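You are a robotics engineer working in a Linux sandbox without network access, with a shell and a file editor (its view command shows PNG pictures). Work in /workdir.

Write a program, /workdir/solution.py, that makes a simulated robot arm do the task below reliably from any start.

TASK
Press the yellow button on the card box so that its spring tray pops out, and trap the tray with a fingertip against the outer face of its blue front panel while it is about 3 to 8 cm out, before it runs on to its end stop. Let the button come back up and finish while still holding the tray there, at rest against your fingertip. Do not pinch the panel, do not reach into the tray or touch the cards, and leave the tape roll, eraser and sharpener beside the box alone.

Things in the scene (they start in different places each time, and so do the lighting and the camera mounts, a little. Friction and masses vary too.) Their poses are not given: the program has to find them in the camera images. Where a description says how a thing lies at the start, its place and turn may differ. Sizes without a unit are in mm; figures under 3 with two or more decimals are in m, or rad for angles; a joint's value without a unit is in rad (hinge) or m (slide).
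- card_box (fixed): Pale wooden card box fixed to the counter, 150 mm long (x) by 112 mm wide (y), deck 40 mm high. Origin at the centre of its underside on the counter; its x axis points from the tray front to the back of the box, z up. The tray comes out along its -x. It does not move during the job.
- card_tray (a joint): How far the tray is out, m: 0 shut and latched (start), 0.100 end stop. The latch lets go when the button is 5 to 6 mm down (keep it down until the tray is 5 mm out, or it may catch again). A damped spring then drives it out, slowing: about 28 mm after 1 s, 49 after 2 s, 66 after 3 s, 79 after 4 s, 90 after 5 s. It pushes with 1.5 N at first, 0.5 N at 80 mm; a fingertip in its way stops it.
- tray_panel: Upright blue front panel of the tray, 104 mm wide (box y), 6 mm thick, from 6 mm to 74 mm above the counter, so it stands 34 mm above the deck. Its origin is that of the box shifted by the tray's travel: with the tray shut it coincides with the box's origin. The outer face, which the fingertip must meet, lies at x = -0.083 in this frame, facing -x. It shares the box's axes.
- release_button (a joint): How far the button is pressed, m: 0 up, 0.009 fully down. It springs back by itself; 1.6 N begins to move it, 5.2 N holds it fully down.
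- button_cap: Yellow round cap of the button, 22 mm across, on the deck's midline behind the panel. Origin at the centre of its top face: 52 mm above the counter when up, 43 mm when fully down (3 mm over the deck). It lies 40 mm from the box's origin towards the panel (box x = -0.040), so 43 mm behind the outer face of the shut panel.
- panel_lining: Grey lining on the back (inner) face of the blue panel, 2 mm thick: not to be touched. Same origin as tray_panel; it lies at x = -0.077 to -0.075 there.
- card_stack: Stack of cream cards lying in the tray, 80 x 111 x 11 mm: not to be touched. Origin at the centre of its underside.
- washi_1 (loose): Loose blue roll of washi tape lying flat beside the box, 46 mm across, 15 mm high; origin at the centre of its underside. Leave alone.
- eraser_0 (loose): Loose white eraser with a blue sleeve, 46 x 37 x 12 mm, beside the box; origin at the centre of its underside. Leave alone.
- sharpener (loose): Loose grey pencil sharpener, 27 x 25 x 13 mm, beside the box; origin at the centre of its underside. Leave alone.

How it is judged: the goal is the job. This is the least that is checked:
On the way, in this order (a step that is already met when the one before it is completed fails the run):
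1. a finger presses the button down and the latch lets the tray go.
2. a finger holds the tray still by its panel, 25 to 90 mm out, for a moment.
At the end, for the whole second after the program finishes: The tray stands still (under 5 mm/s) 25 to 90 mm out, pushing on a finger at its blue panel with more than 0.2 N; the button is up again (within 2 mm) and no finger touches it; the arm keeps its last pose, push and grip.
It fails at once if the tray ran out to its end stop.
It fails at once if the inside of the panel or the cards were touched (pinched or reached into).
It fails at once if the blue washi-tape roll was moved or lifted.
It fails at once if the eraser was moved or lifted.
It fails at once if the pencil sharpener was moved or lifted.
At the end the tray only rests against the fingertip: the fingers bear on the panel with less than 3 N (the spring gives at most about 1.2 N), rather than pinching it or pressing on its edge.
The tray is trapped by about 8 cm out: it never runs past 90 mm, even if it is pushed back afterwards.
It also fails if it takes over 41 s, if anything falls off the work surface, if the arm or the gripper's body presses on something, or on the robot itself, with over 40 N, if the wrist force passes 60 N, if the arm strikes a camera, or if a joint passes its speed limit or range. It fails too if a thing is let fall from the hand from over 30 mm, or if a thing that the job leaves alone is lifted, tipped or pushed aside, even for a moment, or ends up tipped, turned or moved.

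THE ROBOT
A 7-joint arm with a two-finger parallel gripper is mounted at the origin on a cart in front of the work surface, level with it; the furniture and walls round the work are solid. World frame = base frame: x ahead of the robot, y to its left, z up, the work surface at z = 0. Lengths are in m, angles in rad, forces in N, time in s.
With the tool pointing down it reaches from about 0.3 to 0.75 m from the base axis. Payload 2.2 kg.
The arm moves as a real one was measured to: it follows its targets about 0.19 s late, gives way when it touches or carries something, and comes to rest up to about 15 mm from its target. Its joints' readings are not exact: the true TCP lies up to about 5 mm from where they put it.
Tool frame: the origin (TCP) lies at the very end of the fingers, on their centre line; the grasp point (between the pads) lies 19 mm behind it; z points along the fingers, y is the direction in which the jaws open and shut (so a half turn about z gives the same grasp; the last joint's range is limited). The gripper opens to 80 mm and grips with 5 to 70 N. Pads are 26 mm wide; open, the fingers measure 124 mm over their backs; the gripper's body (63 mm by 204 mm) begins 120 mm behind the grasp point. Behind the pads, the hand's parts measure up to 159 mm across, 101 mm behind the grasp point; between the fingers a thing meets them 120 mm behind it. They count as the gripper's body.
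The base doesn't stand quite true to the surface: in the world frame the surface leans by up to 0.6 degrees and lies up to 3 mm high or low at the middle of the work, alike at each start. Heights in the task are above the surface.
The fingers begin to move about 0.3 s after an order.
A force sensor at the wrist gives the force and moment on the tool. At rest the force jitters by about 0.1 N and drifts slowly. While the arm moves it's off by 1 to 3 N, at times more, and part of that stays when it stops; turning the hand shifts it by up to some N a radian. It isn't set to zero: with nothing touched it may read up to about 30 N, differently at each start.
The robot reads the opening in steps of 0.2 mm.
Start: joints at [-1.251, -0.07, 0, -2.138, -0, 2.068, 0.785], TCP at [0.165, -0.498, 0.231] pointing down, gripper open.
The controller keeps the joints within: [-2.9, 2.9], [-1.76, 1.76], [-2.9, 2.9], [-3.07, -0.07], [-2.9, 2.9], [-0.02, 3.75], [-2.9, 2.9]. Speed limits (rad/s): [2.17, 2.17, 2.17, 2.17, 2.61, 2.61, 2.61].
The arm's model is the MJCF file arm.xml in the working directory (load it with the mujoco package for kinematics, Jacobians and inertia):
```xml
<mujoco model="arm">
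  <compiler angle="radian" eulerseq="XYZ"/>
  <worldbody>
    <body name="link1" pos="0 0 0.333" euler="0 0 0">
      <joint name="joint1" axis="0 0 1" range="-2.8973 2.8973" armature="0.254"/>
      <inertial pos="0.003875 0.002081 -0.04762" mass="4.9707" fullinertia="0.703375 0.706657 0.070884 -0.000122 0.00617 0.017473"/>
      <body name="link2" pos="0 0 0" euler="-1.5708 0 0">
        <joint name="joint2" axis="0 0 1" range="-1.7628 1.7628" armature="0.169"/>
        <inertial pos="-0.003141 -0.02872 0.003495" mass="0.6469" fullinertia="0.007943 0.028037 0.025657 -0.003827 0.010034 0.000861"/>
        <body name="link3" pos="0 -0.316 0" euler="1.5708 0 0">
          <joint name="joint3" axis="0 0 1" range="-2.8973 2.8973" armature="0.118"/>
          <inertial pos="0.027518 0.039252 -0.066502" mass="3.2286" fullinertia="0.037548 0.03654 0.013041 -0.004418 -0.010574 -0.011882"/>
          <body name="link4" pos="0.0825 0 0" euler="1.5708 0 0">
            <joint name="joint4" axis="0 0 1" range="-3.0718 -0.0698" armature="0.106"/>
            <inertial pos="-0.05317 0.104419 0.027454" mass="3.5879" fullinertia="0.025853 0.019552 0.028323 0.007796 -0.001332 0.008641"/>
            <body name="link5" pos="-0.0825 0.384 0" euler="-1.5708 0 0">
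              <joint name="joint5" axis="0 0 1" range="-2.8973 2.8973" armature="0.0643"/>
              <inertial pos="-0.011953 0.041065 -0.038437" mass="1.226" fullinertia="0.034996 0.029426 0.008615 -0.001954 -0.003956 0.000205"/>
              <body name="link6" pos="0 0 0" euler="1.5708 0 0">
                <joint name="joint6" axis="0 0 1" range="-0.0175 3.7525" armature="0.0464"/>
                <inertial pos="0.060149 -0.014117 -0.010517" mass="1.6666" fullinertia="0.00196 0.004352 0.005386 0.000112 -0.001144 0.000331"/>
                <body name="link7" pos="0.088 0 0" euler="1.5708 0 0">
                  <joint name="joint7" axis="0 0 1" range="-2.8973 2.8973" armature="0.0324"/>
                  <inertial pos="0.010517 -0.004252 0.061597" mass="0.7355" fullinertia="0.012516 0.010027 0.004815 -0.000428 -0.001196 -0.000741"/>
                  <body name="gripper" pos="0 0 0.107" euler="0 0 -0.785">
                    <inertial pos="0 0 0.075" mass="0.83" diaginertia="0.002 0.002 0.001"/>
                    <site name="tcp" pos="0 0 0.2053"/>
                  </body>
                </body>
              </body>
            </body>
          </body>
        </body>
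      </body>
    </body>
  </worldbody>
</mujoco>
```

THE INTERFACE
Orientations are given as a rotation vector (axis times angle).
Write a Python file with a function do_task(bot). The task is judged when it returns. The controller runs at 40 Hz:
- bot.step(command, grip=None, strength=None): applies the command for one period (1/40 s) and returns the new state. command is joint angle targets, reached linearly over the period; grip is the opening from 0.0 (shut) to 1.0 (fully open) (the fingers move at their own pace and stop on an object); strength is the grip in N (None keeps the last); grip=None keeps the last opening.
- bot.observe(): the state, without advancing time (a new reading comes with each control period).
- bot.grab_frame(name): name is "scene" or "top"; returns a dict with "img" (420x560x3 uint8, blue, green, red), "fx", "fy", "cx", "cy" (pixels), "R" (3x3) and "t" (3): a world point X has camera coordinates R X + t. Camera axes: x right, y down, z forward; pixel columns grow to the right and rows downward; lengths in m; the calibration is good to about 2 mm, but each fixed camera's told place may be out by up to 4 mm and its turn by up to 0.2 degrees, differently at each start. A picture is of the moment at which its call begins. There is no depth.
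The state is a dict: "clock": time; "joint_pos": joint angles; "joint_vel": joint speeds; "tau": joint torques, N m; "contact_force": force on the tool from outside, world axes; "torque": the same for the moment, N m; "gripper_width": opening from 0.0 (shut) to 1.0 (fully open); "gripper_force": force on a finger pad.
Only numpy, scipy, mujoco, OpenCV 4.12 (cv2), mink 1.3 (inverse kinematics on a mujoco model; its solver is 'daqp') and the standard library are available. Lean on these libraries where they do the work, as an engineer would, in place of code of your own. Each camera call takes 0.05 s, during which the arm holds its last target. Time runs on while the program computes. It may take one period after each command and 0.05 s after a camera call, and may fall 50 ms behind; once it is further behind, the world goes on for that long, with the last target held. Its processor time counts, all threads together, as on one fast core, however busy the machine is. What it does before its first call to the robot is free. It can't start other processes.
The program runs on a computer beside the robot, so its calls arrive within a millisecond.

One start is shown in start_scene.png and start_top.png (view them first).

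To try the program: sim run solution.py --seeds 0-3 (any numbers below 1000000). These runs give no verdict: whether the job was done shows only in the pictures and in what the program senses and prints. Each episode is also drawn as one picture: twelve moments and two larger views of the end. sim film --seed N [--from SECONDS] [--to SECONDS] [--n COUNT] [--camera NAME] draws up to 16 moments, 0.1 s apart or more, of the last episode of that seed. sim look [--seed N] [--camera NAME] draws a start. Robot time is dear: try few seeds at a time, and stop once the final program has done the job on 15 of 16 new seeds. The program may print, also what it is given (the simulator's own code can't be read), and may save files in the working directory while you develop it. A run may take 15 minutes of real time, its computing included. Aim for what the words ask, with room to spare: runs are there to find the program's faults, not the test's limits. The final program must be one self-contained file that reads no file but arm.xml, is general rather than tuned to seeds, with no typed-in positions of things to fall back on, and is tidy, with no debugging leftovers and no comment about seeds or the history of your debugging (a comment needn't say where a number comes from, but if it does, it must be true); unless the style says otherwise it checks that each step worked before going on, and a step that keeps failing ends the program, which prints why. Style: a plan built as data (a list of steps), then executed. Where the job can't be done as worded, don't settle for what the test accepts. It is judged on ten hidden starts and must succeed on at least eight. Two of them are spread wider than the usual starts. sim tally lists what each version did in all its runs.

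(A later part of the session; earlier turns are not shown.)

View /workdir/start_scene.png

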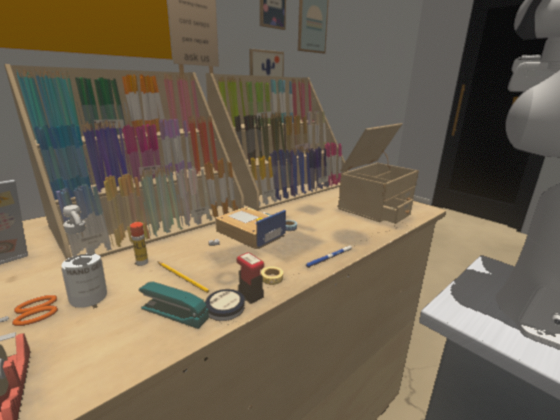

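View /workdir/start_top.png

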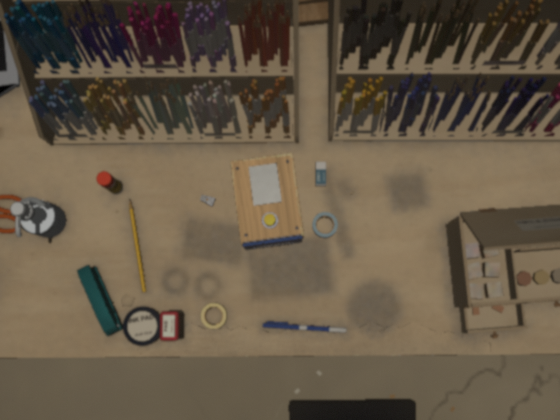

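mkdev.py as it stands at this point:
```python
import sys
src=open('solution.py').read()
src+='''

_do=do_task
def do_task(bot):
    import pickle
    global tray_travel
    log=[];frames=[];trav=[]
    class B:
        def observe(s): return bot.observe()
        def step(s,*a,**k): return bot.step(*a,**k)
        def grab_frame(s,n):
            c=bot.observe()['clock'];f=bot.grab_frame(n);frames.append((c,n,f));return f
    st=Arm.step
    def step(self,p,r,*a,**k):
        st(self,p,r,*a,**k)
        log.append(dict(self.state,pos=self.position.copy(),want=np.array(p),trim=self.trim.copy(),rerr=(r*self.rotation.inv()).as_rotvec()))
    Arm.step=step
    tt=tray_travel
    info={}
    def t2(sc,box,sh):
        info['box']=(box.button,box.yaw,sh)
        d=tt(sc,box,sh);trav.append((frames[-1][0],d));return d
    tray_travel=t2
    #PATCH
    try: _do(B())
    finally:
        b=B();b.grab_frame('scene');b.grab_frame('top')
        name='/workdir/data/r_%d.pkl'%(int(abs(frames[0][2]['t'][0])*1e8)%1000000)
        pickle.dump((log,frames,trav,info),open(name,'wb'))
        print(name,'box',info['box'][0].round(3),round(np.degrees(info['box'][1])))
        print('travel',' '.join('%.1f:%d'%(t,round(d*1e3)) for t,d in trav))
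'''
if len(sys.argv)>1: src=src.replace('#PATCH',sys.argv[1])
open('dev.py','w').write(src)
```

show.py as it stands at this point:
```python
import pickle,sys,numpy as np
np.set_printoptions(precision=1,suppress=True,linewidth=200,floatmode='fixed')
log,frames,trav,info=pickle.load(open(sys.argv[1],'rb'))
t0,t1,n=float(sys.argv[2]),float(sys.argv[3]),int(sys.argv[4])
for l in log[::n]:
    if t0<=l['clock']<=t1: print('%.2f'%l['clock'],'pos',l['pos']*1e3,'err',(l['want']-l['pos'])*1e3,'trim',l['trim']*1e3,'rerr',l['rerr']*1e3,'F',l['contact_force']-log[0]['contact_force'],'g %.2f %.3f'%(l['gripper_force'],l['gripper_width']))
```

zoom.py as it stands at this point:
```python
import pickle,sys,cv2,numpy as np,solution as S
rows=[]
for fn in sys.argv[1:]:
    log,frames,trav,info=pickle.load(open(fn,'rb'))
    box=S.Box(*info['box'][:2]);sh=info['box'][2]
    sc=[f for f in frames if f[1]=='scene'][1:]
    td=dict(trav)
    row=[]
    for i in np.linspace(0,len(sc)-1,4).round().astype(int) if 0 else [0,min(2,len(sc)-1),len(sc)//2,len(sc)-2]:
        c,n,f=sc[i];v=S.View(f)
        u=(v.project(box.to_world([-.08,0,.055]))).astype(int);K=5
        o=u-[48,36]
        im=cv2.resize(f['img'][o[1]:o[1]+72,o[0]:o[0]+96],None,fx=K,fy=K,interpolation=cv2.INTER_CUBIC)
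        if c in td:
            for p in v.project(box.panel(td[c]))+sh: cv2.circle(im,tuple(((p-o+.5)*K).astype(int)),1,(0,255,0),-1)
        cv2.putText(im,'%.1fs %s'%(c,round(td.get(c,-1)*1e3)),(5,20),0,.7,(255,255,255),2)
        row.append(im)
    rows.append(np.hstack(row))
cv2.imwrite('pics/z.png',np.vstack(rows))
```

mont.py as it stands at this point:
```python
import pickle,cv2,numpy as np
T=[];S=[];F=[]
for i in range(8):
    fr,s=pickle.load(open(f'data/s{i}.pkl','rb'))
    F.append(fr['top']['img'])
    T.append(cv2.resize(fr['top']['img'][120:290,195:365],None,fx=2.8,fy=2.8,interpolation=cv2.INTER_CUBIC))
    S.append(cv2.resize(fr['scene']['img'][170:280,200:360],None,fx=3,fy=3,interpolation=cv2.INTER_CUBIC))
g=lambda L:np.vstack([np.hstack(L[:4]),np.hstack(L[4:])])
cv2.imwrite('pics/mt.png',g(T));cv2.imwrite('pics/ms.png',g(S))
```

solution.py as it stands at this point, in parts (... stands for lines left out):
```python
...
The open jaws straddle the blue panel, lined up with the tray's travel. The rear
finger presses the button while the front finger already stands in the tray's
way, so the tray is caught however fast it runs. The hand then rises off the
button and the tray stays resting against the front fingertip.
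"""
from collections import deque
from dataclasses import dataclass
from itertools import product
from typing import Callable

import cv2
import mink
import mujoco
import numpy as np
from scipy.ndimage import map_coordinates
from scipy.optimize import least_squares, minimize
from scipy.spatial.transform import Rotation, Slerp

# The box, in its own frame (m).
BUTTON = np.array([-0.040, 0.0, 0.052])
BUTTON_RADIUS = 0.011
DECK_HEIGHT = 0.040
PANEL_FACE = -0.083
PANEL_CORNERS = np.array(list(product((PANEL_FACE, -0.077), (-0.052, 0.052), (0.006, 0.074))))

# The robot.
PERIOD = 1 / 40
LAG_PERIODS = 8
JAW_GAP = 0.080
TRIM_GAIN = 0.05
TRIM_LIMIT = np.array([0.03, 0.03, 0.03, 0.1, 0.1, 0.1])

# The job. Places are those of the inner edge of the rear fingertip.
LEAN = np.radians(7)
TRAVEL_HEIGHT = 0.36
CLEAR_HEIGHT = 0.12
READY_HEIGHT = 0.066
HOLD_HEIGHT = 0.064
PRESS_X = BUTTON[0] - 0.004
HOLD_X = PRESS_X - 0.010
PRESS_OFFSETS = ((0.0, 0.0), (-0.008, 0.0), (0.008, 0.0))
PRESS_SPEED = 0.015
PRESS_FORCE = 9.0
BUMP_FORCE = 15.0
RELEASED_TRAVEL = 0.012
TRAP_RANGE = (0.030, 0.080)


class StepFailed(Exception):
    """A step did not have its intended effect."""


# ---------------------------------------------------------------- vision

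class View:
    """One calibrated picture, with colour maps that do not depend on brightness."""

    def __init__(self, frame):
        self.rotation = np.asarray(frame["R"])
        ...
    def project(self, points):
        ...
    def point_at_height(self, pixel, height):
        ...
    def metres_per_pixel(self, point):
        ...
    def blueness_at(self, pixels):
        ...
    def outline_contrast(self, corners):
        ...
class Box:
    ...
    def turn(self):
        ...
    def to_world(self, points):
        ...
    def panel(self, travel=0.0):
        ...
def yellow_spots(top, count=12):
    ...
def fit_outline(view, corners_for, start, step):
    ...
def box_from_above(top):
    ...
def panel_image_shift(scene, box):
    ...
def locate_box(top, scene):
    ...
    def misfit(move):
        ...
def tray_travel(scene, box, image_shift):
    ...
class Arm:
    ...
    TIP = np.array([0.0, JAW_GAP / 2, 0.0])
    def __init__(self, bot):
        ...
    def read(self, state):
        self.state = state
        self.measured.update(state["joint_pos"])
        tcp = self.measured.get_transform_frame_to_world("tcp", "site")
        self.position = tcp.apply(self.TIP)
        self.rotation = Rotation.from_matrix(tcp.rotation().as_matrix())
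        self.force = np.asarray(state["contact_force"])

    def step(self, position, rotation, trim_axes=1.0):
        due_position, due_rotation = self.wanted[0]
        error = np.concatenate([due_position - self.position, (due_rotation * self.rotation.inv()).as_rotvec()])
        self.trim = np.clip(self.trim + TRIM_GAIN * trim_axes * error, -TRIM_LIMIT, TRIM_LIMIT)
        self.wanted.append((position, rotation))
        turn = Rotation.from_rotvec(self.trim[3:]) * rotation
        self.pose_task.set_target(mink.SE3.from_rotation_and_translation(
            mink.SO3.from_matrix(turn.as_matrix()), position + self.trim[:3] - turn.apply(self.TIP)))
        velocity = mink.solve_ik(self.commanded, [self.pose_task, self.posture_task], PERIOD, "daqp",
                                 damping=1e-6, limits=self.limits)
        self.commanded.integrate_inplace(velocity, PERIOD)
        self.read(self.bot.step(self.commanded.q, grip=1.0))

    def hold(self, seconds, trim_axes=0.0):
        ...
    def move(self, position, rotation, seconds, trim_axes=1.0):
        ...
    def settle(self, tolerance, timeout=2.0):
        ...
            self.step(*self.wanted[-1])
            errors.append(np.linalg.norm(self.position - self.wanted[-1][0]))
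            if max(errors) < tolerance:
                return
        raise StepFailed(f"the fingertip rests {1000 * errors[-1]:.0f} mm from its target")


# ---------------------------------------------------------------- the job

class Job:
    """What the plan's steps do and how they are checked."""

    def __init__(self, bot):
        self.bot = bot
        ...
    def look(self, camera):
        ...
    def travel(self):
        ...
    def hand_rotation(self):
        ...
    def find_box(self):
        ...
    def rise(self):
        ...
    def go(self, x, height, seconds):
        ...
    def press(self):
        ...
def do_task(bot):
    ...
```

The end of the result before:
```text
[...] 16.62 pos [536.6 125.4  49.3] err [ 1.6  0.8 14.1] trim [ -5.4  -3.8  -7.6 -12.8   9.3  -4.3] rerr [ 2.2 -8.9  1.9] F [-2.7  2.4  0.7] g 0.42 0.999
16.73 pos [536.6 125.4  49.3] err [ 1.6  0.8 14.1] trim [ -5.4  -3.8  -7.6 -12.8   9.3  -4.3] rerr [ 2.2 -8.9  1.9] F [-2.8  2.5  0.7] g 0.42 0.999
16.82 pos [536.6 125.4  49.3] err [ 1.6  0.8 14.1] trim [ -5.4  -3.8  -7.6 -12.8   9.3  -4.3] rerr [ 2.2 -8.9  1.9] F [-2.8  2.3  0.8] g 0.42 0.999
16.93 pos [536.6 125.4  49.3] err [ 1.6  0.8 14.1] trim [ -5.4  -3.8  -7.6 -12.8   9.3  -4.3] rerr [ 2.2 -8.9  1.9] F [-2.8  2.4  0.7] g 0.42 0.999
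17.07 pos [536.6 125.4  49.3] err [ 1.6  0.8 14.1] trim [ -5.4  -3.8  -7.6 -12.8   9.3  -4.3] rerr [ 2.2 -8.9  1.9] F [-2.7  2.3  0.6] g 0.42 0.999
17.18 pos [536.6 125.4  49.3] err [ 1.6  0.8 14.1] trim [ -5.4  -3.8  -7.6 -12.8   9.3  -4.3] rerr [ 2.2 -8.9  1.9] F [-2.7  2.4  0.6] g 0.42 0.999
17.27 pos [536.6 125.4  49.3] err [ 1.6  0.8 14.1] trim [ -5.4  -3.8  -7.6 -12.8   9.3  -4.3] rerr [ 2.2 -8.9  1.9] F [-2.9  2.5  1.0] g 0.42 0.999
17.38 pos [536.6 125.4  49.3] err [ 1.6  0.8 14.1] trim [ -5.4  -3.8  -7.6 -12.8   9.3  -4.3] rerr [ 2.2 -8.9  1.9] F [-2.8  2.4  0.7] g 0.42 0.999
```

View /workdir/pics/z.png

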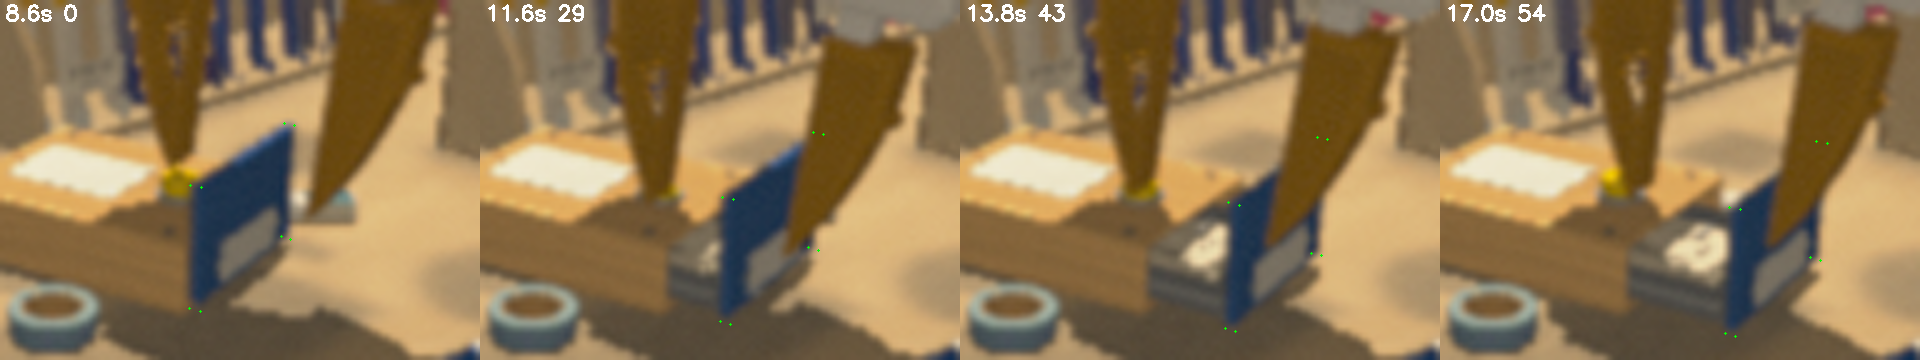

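```bash
cd /workdir; python - <<'E'
s=open('solution.py').read()
s=s[:s.index('# ---------------------------------------------------------------- the job')]
a=s.index('# The box, in its own'); b=s.index('class StepFailed')
s=s[:a]+'''# The box, in its own frame (m).
BUTTON = np.array([-0.040, 0.0, 0.052])
BUTTON_RADIUS = 0.011
BUTTON_STROKE = 0.009
PANEL_CORNERS = np.array(list(product((-0.083, -0.077), (-0.052, 0.052), (0.006, 0.074))))

# The robot.
PERIOD = 1 / 40
LAG_PERIODS = 8
JAW_GAP = 0.080
TRIM_GAIN = 0.05
TRIM_LIMIT = np.array([0.03, 0.03, 0.03, 0.1, 0.1, 0.1])
TRIM_ALL, TRIM_LEVEL, TRIM_NONE = np.ones(6), np.array([1, 1, 0, 0, 0, 0]), np.zeros(6)

# Places of the rear fingertip's inner edge, in the box's frame (m).
TRAVEL_HEIGHT = 0.36
CLEAR_HEIGHT = 0.12
READY_HEIGHT = 0.068
LOWEST_HEIGHT = 0.029
PRESS_X = BUTTON[0] - 0.002
PRESS_SHIFTS = (0.0, -0.008, 0.008)  # along the box, one for each try
BUTTON_CLEARANCE = 0.012
EASE_OUT = 0.012  # takes the tray from about 38 mm to about 50 mm out

LEAN = np.radians(7)
PRESS_SPEED = 0.02
TOUCH_FORCE = 2.0
PRESS_FORCE = 8.0
BUMP_FORCE = 15.0
RESTING_PAD_FORCE = (0.12, 1.0)  # the reading is about half the push on a single finger
RELEASED_TRAVEL = 0.012
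TRAPPED_TRAVEL = (0.030, 0.080)


'''+s[b:]
s=s.replace('from itertools import product\nfrom typing import Callable','from functools import partial\nfrom itertools import product\nfrom typing import Callable, Optional')
a=s.index('    def step(self, position')
s=s[:a]+'''    def step(self, position, rotation, trim_axes):
        due_position, due_rotation = self.wanted[0]
        error = np.concatenate([due_position - self.position, (due_rotation * self.rotation.inv()).as_rotvec()])
        self.trim = np.clip(self.trim + TRIM_GAIN * trim_axes * error, -TRIM_LIMIT, TRIM_LIMIT)
        self.wanted.append((position, rotation))
        turn = Rotation.from_rotvec(self.trim[3:]) * rotation
        self.pose_task.set_target(mink.SE3.from_rotation_and_translation(
            mink.SO3.from_matrix(turn.as_matrix()), position + self.trim[:3] - turn.apply(self.TIP)))
        velocity = mink.solve_ik(self.commanded, [self.pose_task, self.posture_task], PERIOD, "daqp",
                                 damping=1e-6, limits=self.limits)
        self.commanded.integrate_inplace(velocity, PERIOD)
        self.read(self.bot.step(self.commanded.q, grip=1.0))

    def hold(self, seconds, reading="contact_force"):
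        """Keep the command as it is; returns the mean of a reading meanwhile."""
        values = []
        for _ in range(round(seconds / PERIOD)):
            self.step(*self.wanted[-1], TRIM_NONE)
            values.append(self.state[reading])
        return np.mean(values, axis=0)

    def path_to(self, position, rotation, seconds):
        """Poses along a straight minimum-jerk line from the wanted pose."""
        start, start_rotation = self.wanted[-1]
        phase = np.linspace(0, 1, round(seconds / PERIOD) + 1)[1:]
        share = np.clip(phase ** 3 * (10 - 15 * phase + 6 * phase ** 2), 0, 1)
        turns = Slerp([0, 1], Rotation.concatenate([start_rotation, rotation]))(share)
        return zip(start + share[:, None] * (position - start), turns)

    def move(self, position, rotation, seconds):
        """Move through free space; on meeting something, go back and fail."""
        start, start_force = self.wanted[-1], self.force
        for pose in self.path_to(position, rotation, seconds):
            self.step(*pose, TRIM_ALL)
            if np.linalg.norm(self.force - start_force) > BUMP_FORCE:
                self.withdraw(*start, seconds)
                raise StepFailed("the hand met something on its way")

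    def withdraw(self, position, rotation, seconds):
        """Move out of a contact, with the trim frozen so that the contact cannot wind it up."""
        for pose in self.path_to(position, rotation, seconds):
            self.step(*pose, TRIM_NONE)
        self.hold(LAG_PERIODS * PERIOD)

    def push_down(self, lowest):
        """Descend until something pushes back firmly."""
        rest = self.hold(0.2)
        position, rotation = self.wanted[-1]
        while (push := self.force[2] - rest[2]) < PRESS_FORCE:
            if self.position[2] < lowest:
                raise StepFailed("the fingertip found nothing to press")
            position = position - [0, 0, PRESS_SPEED * PERIOD]
            self.step(position, rotation, TRIM_LEVEL if push < TOUCH_FORCE else TRIM_NONE)

    def settle(self, tolerance, timeout=2.0):
        """Wait until the fingertip has stayed within tolerance of the wanted place."""
        errors = deque([np.inf] * 5, maxlen=5)
        for _ in range(round(timeout / PERIOD)):
            self.step(*self.wanted[-1], TRIM_ALL)
            errors.append(np.linalg.norm(self.position - self.wanted[-1][0]))
            if max(errors) < tolerance:
                return
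        raise StepFailed(f"the fingertip rests {1000 * errors[-1]:.0f} mm from its target")


# ---------------------------------------------------------------- the job

class Job:
    """The actions and checks that the plan is made of, and what they have found out."""

    def __init__(self, bot):
        self.bot = bot
        self.arm = Arm(bot)
        self.box = None
        self.image_shift = None
        self.presses = 0
        self.pressed_height = None

    @property
    def press_x(self):
        return PRESS_X + PRESS_SHIFTS[self.presses]

    def look(self, camera):
        return View(self.bot.grab_frame(camera))

    def travel(self):
        return tray_travel(self.look("scene"), self.box, self.image_shift)

    def pose_at(self, x, height):
        """On the box's midline, jaws along it, leaning so that the front fingertip is the lower one."""
        down = Rotation.from_matrix([[0, 1, 0], [1, 0, 0], [0, 0, -1]])
        return self.box.to_world([x, 0, height]), self.box.turn * Rotation.from_euler("y", -LEAN) * down

    def hold_pose(self, ease_out):
        return self.pose_at(self.press_x - ease_out, self.pressed_height + BUTTON_STROKE + BUTTON_CLEARANCE)

    def fingertip_height(self):
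        return self.arm.position[2] - self.box.button[2] + BUTTON[2]

    def find_box(self):
        self.box, self.image_shift = locate_box(self.look("top"), self.look("scene"))

    def check_shut(self):
        travel = self.travel()
        if travel > RELEASED_TRAVEL / 2:
            raise StepFailed(f"the tray seems to be {1000 * travel:.0f} mm out already")

    def rise(self):
        position, rotation = self.arm.wanted[-1]
        self.arm.move(np.append(position[:2], TRAVEL_HEIGHT), rotation, 1.2)

    def go_over_button(self, height, seconds):
        self.arm.move(*self.pose_at(self.press_x, height), seconds)

    def press(self):
        self.arm.push_down(lowest=self.box.to_world([0, 0, LOWEST_HEIGHT])[2])

    def check_released(self):
        for _ in range(6):
            self.arm.hold(0.15)
            if self.travel() > RELEASED_TRAVEL:
                self.pressed_height = self.fingertip_height()
                return
        raise StepFailed("the tray did not come out")

    def aim_again(self):
        self.arm.withdraw(*self.pose_at(self.press_x, READY_HEIGHT), 1.0)
        self.presses += 1
        self.go_over_button(READY_HEIGHT, 0.6)
        self.arm.settle(0.004)

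    def lift_off_button(self):
        self.arm.withdraw(*self.hold_pose(0.0), 1.0)

    def ease_out(self):
        self.arm.move(*self.hold_pose(EASE_OUT), 1.0)

    def check_trapped(self):
        before = self.travel()
        pad_force = self.arm.hold(1.0, "gripper_force")
        travel = self.travel()
        if abs(travel - before) > 0.003:
            raise StepFailed("the tray is still moving")
        if not TRAPPED_TRAVEL[0] < travel < TRAPPED_TRAVEL[1]:
            raise StepFailed(f"the tray stands {1000 * travel:.0f} mm out")
        if not RESTING_PAD_FORCE[0] < pad_force < RESTING_PAD_FORCE[1]:
            raise StepFailed(f"the pads read {pad_force:.2f} N, which is not the tray resting on a finger")
        if self.fingertip_height() < self.pressed_height + BUTTON_STROKE + BUTTON_CLEARANCE / 2:
            raise StepFailed("the rear finger is not clear of the button")
        print(f"The tray rests against the fingertip, {1000 * travel:.0f} mm out.")


@dataclass
class Step:
    """An action and its check; either may raise StepFailed. `recover` runs before a retry."""
    name: str
    action: Callable
    check: Callable
    tries: int = 2
    recover: Optional[Callable] = None


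def build_plan(job):
    roughly_there = partial(job.arm.settle, 0.010)
    there = partial(job.arm.settle, 0.004)
    return [
        Step("find the box", job.find_box, job.check_shut, tries=3),
        Step("rise above the things on the counter", job.rise, roughly_there),
        Step("cross to the box", partial(job.go_over_button, TRAVEL_HEIGHT, 3.5), roughly_there),
        Step("come down over the panel", partial(job.go_over_button, CLEAR_HEIGHT, 2.0), there),
        Step("straddle the panel", partial(job.go_over_button, READY_HEIGHT, 1.3), there),
        Step("press the button", job.press, job.check_released, len(PRESS_SHIFTS), job.aim_again),
        Step("let the button up", job.lift_off_button, there),
        Step("ease the tray out to mid-range", job.ease_out, there),
        Step("hold the tray at rest", partial(job.arm.hold, 1.0), job.check_trapped, tries=3),
    ]


def run_step(step):
    """Try a step until its check passes; returns whether it did."""
    for attempt in range(1, step.tries + 1):
        try:
            if attempt > 1 and step.recover:
                step.recover()
            step.action()
            step.check()
            return True
        except StepFailed as reason:
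            print(f"Try {attempt} of {step.tries} to {step.name} failed: {reason}.")
    return False


def do_task(bot):
    for step in build_plan(Job(bot)):
        if not run_step(step):
            print(f"Stopped: could not {step.name}.")
            return
'''
open('solution.py','w').write(s)
E
sed -i "s/print('travel'.*/print('travel',' '.join('%.1f:%d'%(t,round(d*1e3)) for t,d in trav)); z=[l['pos'][2] for l in log];print('zmin %.1f zend %.1f pad %.2f maxpad %.1f'%(min(z)*1e3,z[-1]*1e3,log[-1]['gripper_force'],max(l['gripper_force'] for l in log)))/" mkdev.py
python mkdev.py; sim run dev.py --seeds 2-3; python show.py data/r_408450.pkl 8 30 6; python zoom.py data/r_171569.pkl data/r_408450.pkl
```

View /workdir/pics/z.png

```bash
cd /workdir; for i in $(seq 10 69); do sim look --seed $i --camera top >/dev/null; done; cat > survey.py <<'E'
import pickle,cv2,numpy as np,solution as S
fr,s=pickle.load(open('data/s0.pkl','rb'));T=[]
for i in range(10,70):
    f=dict(fr['top']);f['img']=cv2.imread(f'pics/look_{i}.png');v=S.View(f)
    try: b=S.box_from_above(v)
    except S.StepFailed as e: print(i,e);continue
    cs=sorted([max(v.outline_contrast(v.project(S.Box(p,y).panel())) for y in np.radians(np.arange(-180,180,3))) for p in S.yellow_spots(v)])[::-1]
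    print(i,b.button[:2].round(3),round(np.degrees(b.yaw)),np.round(cs[:2],2),[k for k,p in enumerate(S.yellow_spots(v)) if np.allclose(p,b.button)])
    im=f['img'].copy()
    cv2.polylines(im,[cv2.convexHull(v.project(b.panel()).round().astype(np.int32))],True,(0,255,0));cv2.circle(im,tuple(v.project(b.button).round().astype(int)),2,(0,0,255),-1)
    im=cv2.resize(im[90:350,130:490],None,fx=.55,fy=.55,interpolation=cv2.INTER_AREA);cv2.putText(im,str(i),(2,135),0,.5,(255,255,255));T.append(im)
cv2.imwrite('pics/mt.png',np.vstack([np.hstack(T[i:i+10]) for i in range(0,len(T)//10*10,10)]))
E
python survey.py
```

View /workdir/pics/mt.png

```text
seed 2: ran (17.45 s)
  peaks (forces smoothed over 0.04 s; joint_speed as a share of its limit): {'wrist_N': 10.19, 'joint_speed': 0.54}
  printed:
    The tray rests against the fingertip, 53 mm out.
    /workdir/data/r_171569.pkl box [0.551 0.17  0.05 ] -20
    travel 0.1:-1 10.8:16 14.9:54 16.0:53
    zmin 44.0 zend 66.2 pad 0.43 maxpad 4.7
seed 3: ran (17.52 s, 0.05 s of it while the program computed)
  peaks (forces smoothed over 0.04 s; joint_speed as a share of its limit): {'wrist_N': 10.66, 'joint_speed': 0.38}
  printed:
    The tray rests against the fingertip, 51 mm out.
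    /workdir/data/r_408450.pkl box [0.492 0.041 0.052] 18
    travel 0.1:0 10.8:15 15.0:51 16.1:51
    zmin 41.9 zend 64.8 pad 0.44 maxpad 4.8
seed 2 drawn, picture: /workdir/pics/film_12_2.png
seed 3 drawn, picture: /workdir/pics/film_12_3.png
2 run
8.03 pos [490.4  40.1 103.6] err [  0.1  -0.1 -17.3] trim [  3.8   2.7   0.9  11.2 -19.7   8.0] rerr [-1.5  4.8 -0.3] F [-0.9 -0.6  0.8] g 0.00 0.999
8.18 pos [489.8  40.1  91.0] err [  0.8  -0.1 -14.4] trim [  3.9   2.7  -0.2  10.7 -18.4   7.8] rerr [-2.0  2.9 -0.6] F [-0.4 -1.3 -0.6] g 0.00 0.999
8.32 pos [489.7  40.3  78.8] err [ 0.9 -0.3 -8.5] trim [  4.2   2.6  -0.9  10.0 -17.9   7.6] rerr [-2.2  0.1 -0.8] F [-0.6 -0.9 -0.5] g 0.00 0.999
8.47 pos [489.9  40.4  69.7] err [ 0.6 -0.4 -1.9] trim [  4.4   2.5  -0.8   9.4 -18.2   7.4] rerr [-2.0 -2.2 -0.9] F [-0.7 -0.7 -0.4] g 0.00 0.999
8.62 pos [490.0  40.3  65.1] err [ 0.6 -0.3  2.5] trim [  4.6   2.4  -0.2   8.8 -19.1   7.1] rerr [-1.5 -3.4 -0.8] F [-0.4 -0.4 -0.7] g 0.00 0.999
8.78 pos [490.3  40.3  64.6] err [ 0.3 -0.3  3.0] trim [  4.7   2.4   0.3   8.6 -19.6   7.0] rerr [-1.4 -2.6 -0.7] F [-0.7 -0.2 -0.5] g 0.00 0.999
8.93 pos [490.5  40.3  64.7] err [ 0.1 -0.3  2.4] trim [  4.7   2.4   0.3   8.6 -19.6   7.0] rerr [-1.4 -2.0 -0.7] F [-0.6 -0.5 -0.4] g 0.00 0.999
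9.07 pos [490.6  40.3  64.8] err [-0.1 -0.2 -0.7] trim [  4.7   2.3   0.3   8.6 -19.6   7.0] rerr [-1.4 -1.4 -0.6] F [-0.6 -0.1 -0.4] g 0.00 0.999
9.22 pos [491.2  40.3  64.5] err [-0.6 -0.2 -3.4] trim [  4.6   2.2   0.3   8.6 -19.6   7.0] rerr [-1.4  0.2 -0.4] F [-0.7 -0.4 -0.2] g 0.00 0.999
9.38 pos [491.5  40.3  62.3] err [-0.9 -0.3 -4.2] trim [  4.4   2.1   0.3   8.6 -19.6   7.0] rerr [-1.8  0.7 -0.3] F [-1.1 -0.5 -0.5] g 0.00 0.999
9.53 pos [491.5  40.3  59.0] err [-0.9 -0.3 -3.9] trim [  4.1   2.0   0.3   8.6 -19.6   7.0] rerr [-2.1  0.3 -0.4] F [-0.6 -0.8  0.1] g 0.00 0.999
9.68 pos [491.3  40.3  55.7] err [-0.7 -0.3 -3.5] trim [  3.8   1.9   0.3   8.6 -19.6   7.0] rerr [-2.4 -0.2 -0.4] F [-0.6 -0.9 -0.3] g 0.00 0.999
9.82 pos [491.1  40.3  52.6] err [-0.5 -0.3 -3.5] trim [  3.6   1.9   0.3   8.6 -19.6   7.0] rerr [-2.7 -0.3 -0.5] F [-0.5 -0.7 -0.3] g 0.00 0.999
9.97 pos [491.4  40.4  51.0] err [-0.8 -0.4 -4.9] trim [  3.6   1.8   0.3   8.6 -19.6   7.0] rerr [-3.3  1.5 -0.8] F [-1.9 -0.8  2.3] g 1.30 0.999
10.12 pos [491.4  40.4  50.0] err [-0.8 -0.4 -6.9] trim [  3.6   1.8   0.3   8.6 -19.6   7.0] rerr [-3.9  3.6 -1.0] F [-1.9 -0.6  2.8] g 1.49 0.999
10.28 pos [491.4  40.5  48.2] err [-0.9 -0.5 -8.1] trim [  3.6   1.8   0.3   8.6 -19.6   7.0] rerr [-4.5  5.2 -1.0] F [-1.8 -1.3  2.9] g 1.63 0.999
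10.43 pos [491.5  40.6  45.6] err [-0.9 -0.5 -8.5] trim [  3.6   1.8   0.3   8.6 -19.6   7.0] rerr [-4.9  5.9 -1.0] F [-2.8 -1.0  3.1] g 1.89 0.999
10.57 pos [491.6  40.6  43.1] err [-1.0 -0.6 -9.0] trim [  3.6   1.8   0.3   8.6 -19.6   7.0] rerr [-5.3  6.4 -1.1] F [-2.9 -0.7  4.2] g 2.35 0.999
10.72 pos [491.9  40.7  42.0] err [-1.3 -0.7 -9.9] trim [  3.6   1.8   0.3   8.6 -19.6   7.0] rerr [-6.0  8.5 -1.5] F [-4.8 -1.4  8.2] g 4.43 0.999
10.93 pos [491.9  40.7  41.9] err [-1.3 -0.7 -9.8] trim [  3.6   1.8   0.3   8.6 -19.6   7.0] rerr [-6.7 10.3 -1.9] F [-5.4 -1.3  9.2] g 4.75 0.999
11.07 pos [491.9  40.7  41.9] err [-1.3 -0.7 -8.0] trim [  3.6   1.8   0.3   8.6 -19.6   7.0] rerr [-6.7 10.4 -2.0] F [-5.3 -1.3  9.0] g 4.76 0.999
11.22 pos [491.9  40.7  41.9] err [-1.3 -0.7 -2.6] trim [  3.6   1.8   0.3   8.6 -19.6   7.0] rerr [-6.7 10.4 -2.0] F [-5.3 -1.2  9.1] g 4.76 0.999
11.38 pos [492.2  40.7  42.5] err [-1.6 -0.7  5.1] trim [  3.6   1.8   0.3   8.6 -19.6   7.0] rerr [-6.8 11.5 -2.0] F [-4.4 -0.9  5.6] g 2.96 0.999
11.53 pos [493.2  40.8  44.1] err [-2.6 -0.8 11.6] trim [  3.6   1.8   0.3   8.6 -19.6   7.0] rerr [-6.9 14.8 -2.0] F [-3.8 -0.8  3.5] g 2.15 0.999
11.68 pos [494.0  40.9  48.4] err [-3.5 -0.9 12.8] trim [  3.6   1.8   0.3   8.6 -19.6   7.0] rerr [-7.8 17.9 -2.0] F [-3.0 -1.7  1.1] g 1.83 0.999
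11.82 pos [493.8  40.9  52.5] err [-3.2 -0.8 10.4] trim [  3.6   1.8   0.3   8.6 -19.6   7.0] rerr [-9.0 17.5 -1.7] F [-1.6 -1.3 -1.5] g 0.60 0.999
11.97 pos [493.5  41.0  54.0] err [-3.0 -1.0  8.9] trim [  3.6   1.8   0.3   8.6 -19.6   7.0] rerr [-9.5 16.8 -1.9] F [-1.2 -1.0 -1.8] g 0.51 0.999
12.12 pos [493.4  41.0  54.0] err [-2.8 -1.0  9.0] trim [  3.3   1.7   1.1   7.7 -17.9   6.8] rerr [-9.5 16.3 -1.9] F [-1.4 -1.2 -1.7] g 0.53 0.999
12.28 pos [492.9  41.0  53.9] err [-2.4 -1.0  9.0] trim [  2.5   1.4   3.9   4.8 -13.2   6.2] rerr [-9.6 14.8 -1.9] F [-1.0 -1.3 -1.3] g 0.41 0.999
12.43 pos [491.7  41.3  55.3] err [-1.2 -1.3  7.6] trim [ 1.9  1.1  6.4  2.0 -9.2  5.4] rerr [-9.1 11.1 -4.8] F [-1.2 -1.4 -1.3] g 0.36 0.999
12.57 pos [490.7  41.7  58.1] err [-0.1 -1.6  4.9] trim [ 1.7  0.7  8.4 -0.6 -6.3  3.4] rerr [-7.4  7.5 -8.6] F [-0.9 -0.6 -1.5] g 0.41 0.999
12.72 pos [490.0  41.6  60.7] err [ 0.6 -1.6  2.3] trim [ 1.8  0.2  9.5 -2.6 -4.4  0.8] rerr [-5.5  4.7 -8.3] F [-1.4 -0.9 -1.3] g 0.44 0.999
12.88 pos [489.6  41.4  62.2] err [ 0.8 -1.4  0.8] trim [ 2.0 -0.3 10.0 -4.0 -3.3 -1.5] rerr [-3.7  2.5 -6.3] F [-1.6 -0.7 -1.4] g 0.46 0.999
13.03 pos [489.4  41.1  62.6] err [-0.3 -1.5  0.3] trim [ 2.3 -0.7 10.2 -4.9 -2.7 -3.1] rerr [-2.5  0.9 -4.2] F [-1.2 -0.7 -1.6] g 0.45 0.999
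13.18 pos [489.0  40.8  62.6] err [-2.6 -2.0  0.3] trim [ 2.6 -1.0 10.3 -5.6 -2.6 -4.1] rerr [-1.7 -0.4 -2.5] F [-1.4 -0.6 -1.6] g 0.44 0.999
13.32 pos [488.7  40.4  62.9] err [-5.4 -2.7  0.1] trim [ 2.5 -1.3 10.3 -6.1 -2.9 -4.7] rerr [-1.6 -1.6 -1.4] F [-1.7 -0.3 -1.5] g 0.45 0.999
13.47 pos [488.2  39.8  63.6] err [-7.6 -2.9 -0.6] trim [ 1.6 -1.9 10.3 -6.5 -3.5 -5.0] rerr [-1.7 -1.9 -0.4] F [-1.2 -0.6 -1.1] g 0.36 0.999
13.62 pos [486.6  39.0  64.3] err [-7.3 -2.5 -1.4] trim [ 0.1 -2.5 10.0 -7.0 -3.9 -5.0] rerr [-1.5 -1.1  0.8] F [-0.5 -0.8 -1.1] g 0.15 0.999
13.78 pos [484.3  38.1  65.2] err [-5.1 -1.7 -2.2] trim [-1.6 -3.0  9.5 -7.4 -4.2 -4.7] rerr [-1.2 -0.3  1.6] F [-1.0 -1.0 -0.0] g 0.09 0.999
13.93 pos [481.9  37.6  65.5] err [-2.8 -1.2 -2.5] trim [-2.8 -3.4  8.8 -7.8 -4.3 -4.1] rerr [-1.0 -0.6  2.0] F [-0.6 -0.6 -0.5] g 0.10 0.999
14.07 pos [479.9  37.1  65.2] err [-0.8 -0.7 -2.2] trim [-3.2 -3.6  8.3 -8.0 -4.4 -3.7] rerr [-0.6 -1.9  2.2] F [-1.3 -0.6 -0.1] g 0.17 0.999
14.22 pos [478.8  36.8  64.9] err [ 0.3 -0.3 -1.9] trim [-3.2 -3.6  8.3 -8.0 -4.4 -3.7] rerr [-0.4 -2.9  2.4] F [-0.9 -1.1  0.3] g 0.33 0.999
14.38 pos [478.4  36.6  64.9] err [ 0.8 -0.2 -1.9] trim [-3.2 -3.6  8.3 -8.0 -4.4 -3.7] rerr [-0.3 -3.0  2.5] F [-1.1 -1.0  0.1] g 0.39 0.999
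14.53 pos [478.1  36.5  64.8] err [ 1.0 -0.1 -1.9] trim [-3.2 -3.6  8.3 -8.0 -4.4 -3.7] rerr [-0.2 -3.1  2.5] F [-1.1 -1.0  0.0] g 0.42 0.999
14.68 pos [478.1  36.5  64.8] err [ 1.0 -0.1 -1.9] trim [-3.2 -3.6  8.3 -8.0 -4.4 -3.7] rerr [-0.2 -3.2  2.6] F [-1.6 -1.1  0.1] g 0.44 0.999
14.82 pos [478.1  36.5  64.8] err [ 1.1 -0.1 -1.9] trim [-3.2 -3.6  8.3 -8.0 -4.4 -3.7] rerr [-0.2 -3.2  2.6] F [-1.5 -0.9  0.2] g 0.44 0.999
14.97 pos [478.0  36.5  64.8] err [ 1.1 -0.1 -1.9] trim [-3.2 -3.6  8.3 -8.0 -4.4 -3.7] rerr [-0.2 -3.2  2.6] F [-1.5 -1.1  0.2] g 0.44 0.999
15.18 pos [478.0  36.5  64.8] err [ 1.1 -0.1 -1.9] trim [-3.2 -3.6  8.3 -8.0 -4.4 -3.7] rerr [-0.2 -3.2  2.6] F [-1.5 -1.1  0.1] g 0.44 0.999
15.32 pos [478.0  36.5  64.8] err [ 1.1 -0.1 -1.9] trim [-3.2 -3.6  8.3 -8.0 -4.4 -3.7] rerr [-0.2 -3.2  2.6] F [-1.6 -1.1  0.3] g 0.44 0.999
15.47 pos [478.0  36.5  64.8] err [ 1.1 -0.1 -1.9] trim [-3.2 -3.6  8.3 -8.0 -4.4 -3.7] rerr [-0.2 -3.2  2.6] F [-1.6 -1.1  0.2] g 0.44 0.999
15.62 pos [478.0  36.5  64.8] err [ 1.1 -0.1 -1.9] trim [-3.2 -3.6  8.3 -8.0 -4.4 -3.7] rerr [-0.2 -3.2  2.6] F [-1.4 -1.1  0.2] g 0.44 0.999
15.78 pos [478.0  36.5  64.8] err [ 1.1 -0.1 -1.9] trim [-3.2 -3.6  8.3 -8.0 -4.4 -3.7] rerr [-0.2 -3.2  2.6] F [-1.5 -1.0  0.2] g 0.44 0.999
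15.93 pos [478.0  36.5  64.8] err [ 1.1 -0.1 -1.9] trim [-3.2 -3.6  8.3 -8.0 -4.4 -3.7] rerr [-0.2 -3.2  2.6] F [-1.4 -1.1  0.1] g 0.44 0.999
16.07 pos [478.0  36.5  64.8] err [ 1.1 -0.1 -1.9] trim [-3.2 -3.6  8.3 -8.0 -4.4 -3.7] rerr [-0.2 -3.2  2.6] F [-1.4 -1.0 -0.0] g 0.44 0.999
```

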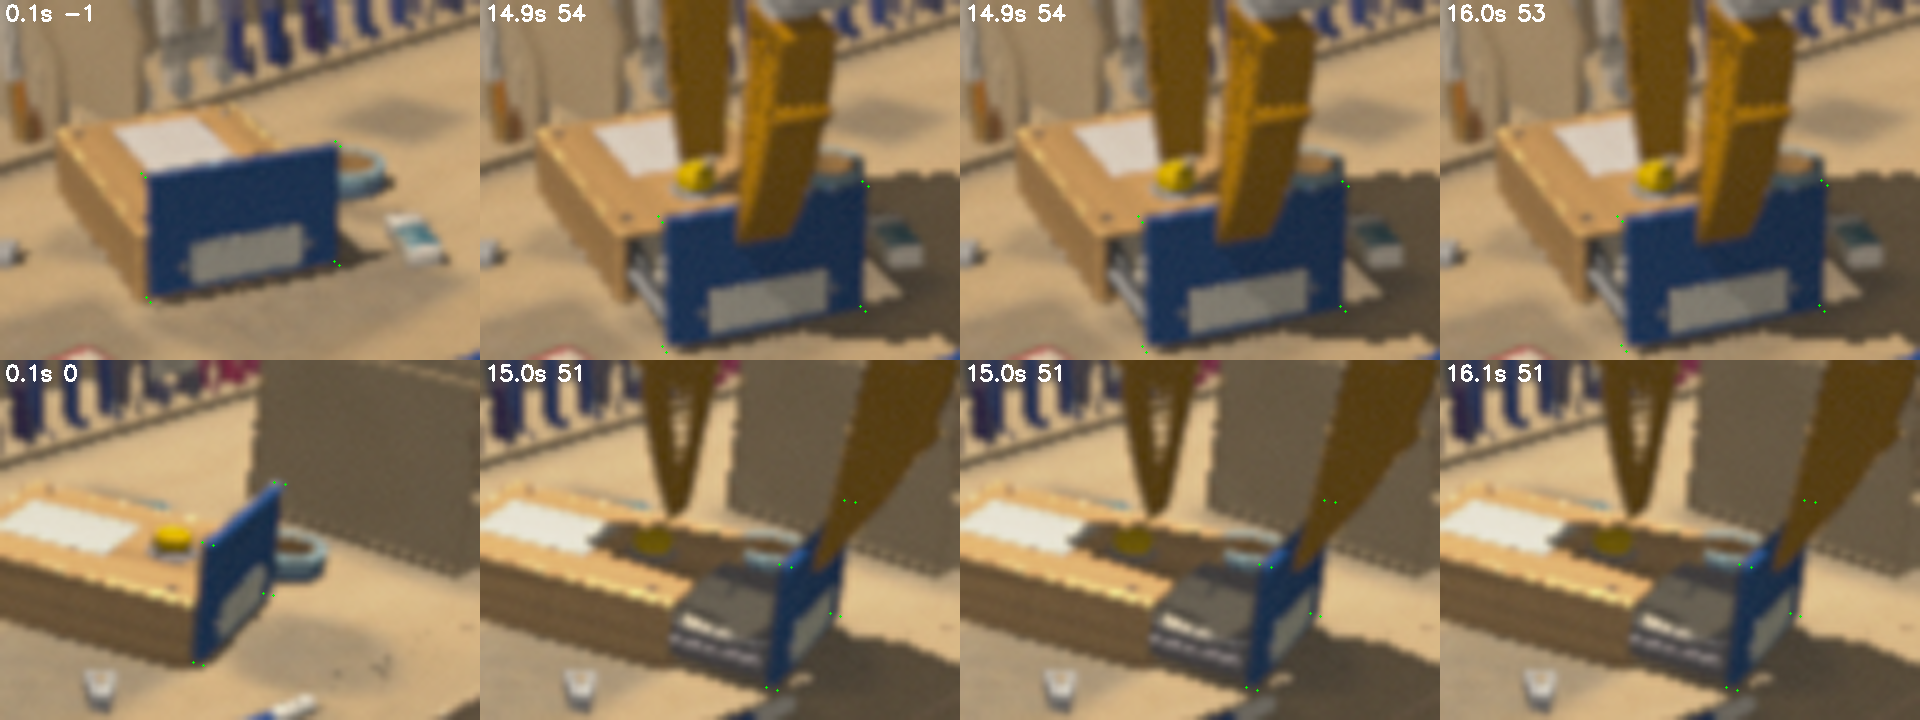

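```text
10 [0.57  0.183] -2 [0.23 0.05] [0]
11 [0.565 0.157] 1 [0.29 0.08] [0]
12 [0.577 0.249] 3 [0.24 0.08] [0]
13 [0.577 0.084] 3 [0.21 0.05] [0]
14 [0.553 0.133] -11 [0.24 0.05] [0]
15 [0.551 0.137] 6 [0.28 0.05] [0]
16 [0.594 0.277] -16 [0.32 0.08] [0]
17 [0.571 0.112] 19 [0.24 0.05] [0]
18 [0.562 0.098] -14 [0.21 0.05] [0]
19 [0.561 0.143] 6 [0.24 0.04] [0]
20 [0.589 0.171] 14 [0.29 0.07] [0]
21 [0.586 0.218] 0 [0.34 0.06] [0]
22 [0.477 0.139] -7 [0.37 0.06] [0]
23 [0.582 0.127] -16 [0.28 0.06] [0]
24 [0.579 0.146] 3 [0.3  0.07] [2]
25 [0.485 0.207] 16 [0.35 0.05] [0]
26 [0.554 0.202] 1 [0.33 0.06] [0]
27 [0.58  0.125] 4 [0.19 0.04] [0]
28 [0.542 0.101] 31 [0.22 0.04] [0]
29 [0.558 0.23 ] 7 [0.23 0.05] [0]
30 [0.553 0.287] 30 [0.3  0.07] [0]
31 [0.559 0.128] 8 [0.27 0.05] [0]
32 [0.582 0.067] -24 [0.27 0.05] [0]
33 [0.559 0.145] -2 [0.27 0.06] [0]
34 [0.578 0.21 ] 13 [0.2  0.05] [0]
35 [0.56  0.093] -17 [0.19 0.05] [0]
36 [0.568 0.085] 21 [0.28 0.06] [0]
37 [0.501 0.144] 23 [0.39 0.04] [0]
38 [0.544 0.147] -5 [0.33 0.08] [0]
39 [0.528 0.039] 27 [0.36 0.06] [0]
40 [0.593 0.172] 4 [0.32 0.09] [0]
41 [0.521 0.063] 23 [0.31 0.04] [0]
42 [0.568 0.252] 13 [0.22 0.05] [0]
43 [0.564 0.178] 27 [0.33 0.06] [0]
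44 [0.576 0.169] -17 [0.3  0.07] [0]
45 [0.561 0.125] -43 [0.31 0.05] [0]
46 [0.533 0.17 ] 0 [0.34 0.03] [0]
47 [0.561 0.114] 16 [0.21 0.05] [0]
48 [0.582 0.217] 2 [0.35 0.09] [0]
49 [0.556 0.125] 28 [0.34 0.04] [0]
50 [0.528 0.062] -4 [0.34 0.09] [0]
51 [0.561 0.191] -4 [0.21 0.04] [0]
52 [0.553 0.318] -17 [0.36 0.06] [0]
53 [0.554 0.091] 46 [0.39 0.04] [0]
54 [0.581 0.1  ] 5 [0.31 0.05] [0]
55 [0.552 0.172] 8 [0.32 0.04] [0]
56 [0.563 0.275] 6 [0.23 0.04] [0]
57 [0.56  0.096] -14 [0.29 0.04] [0]
58 [0.509 0.182] 15 [0.3  0.05] [0]
59 [0.567 0.236] 10 [0.26 0.05] [0]
60 [0.562 0.12 ] -16 [0.31 0.05] [0]
61 [0.55  0.237] 4 [0.21 0.03] [0]
62 [0.562 0.127] 9 [0.21 0.05] [0]
[ WARN:0@11.128] global loadsave.cpp:275 findDecoder imread_('pics/look_63.png'): can't open/read file: check file path/integrity
Traceback (most recent call last):
  File "/workdir/survey.py", line 4, in <module>
    f=dict(fr['top']);f['img']=cv2.imread(f'pics/look_{i}.png');v=S.View(f)
                                                                  ~~~~~~^^^
  File "/workdir/solution.py", line 71, in __init__
    blue, green, red = cv2.split(frame["img"].astype(np.float32) + 4)
                                 ^^^^^^^^^^^^^^^^^^^
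AttributeError: 'NoneType' object has no attribute 'astype'
```

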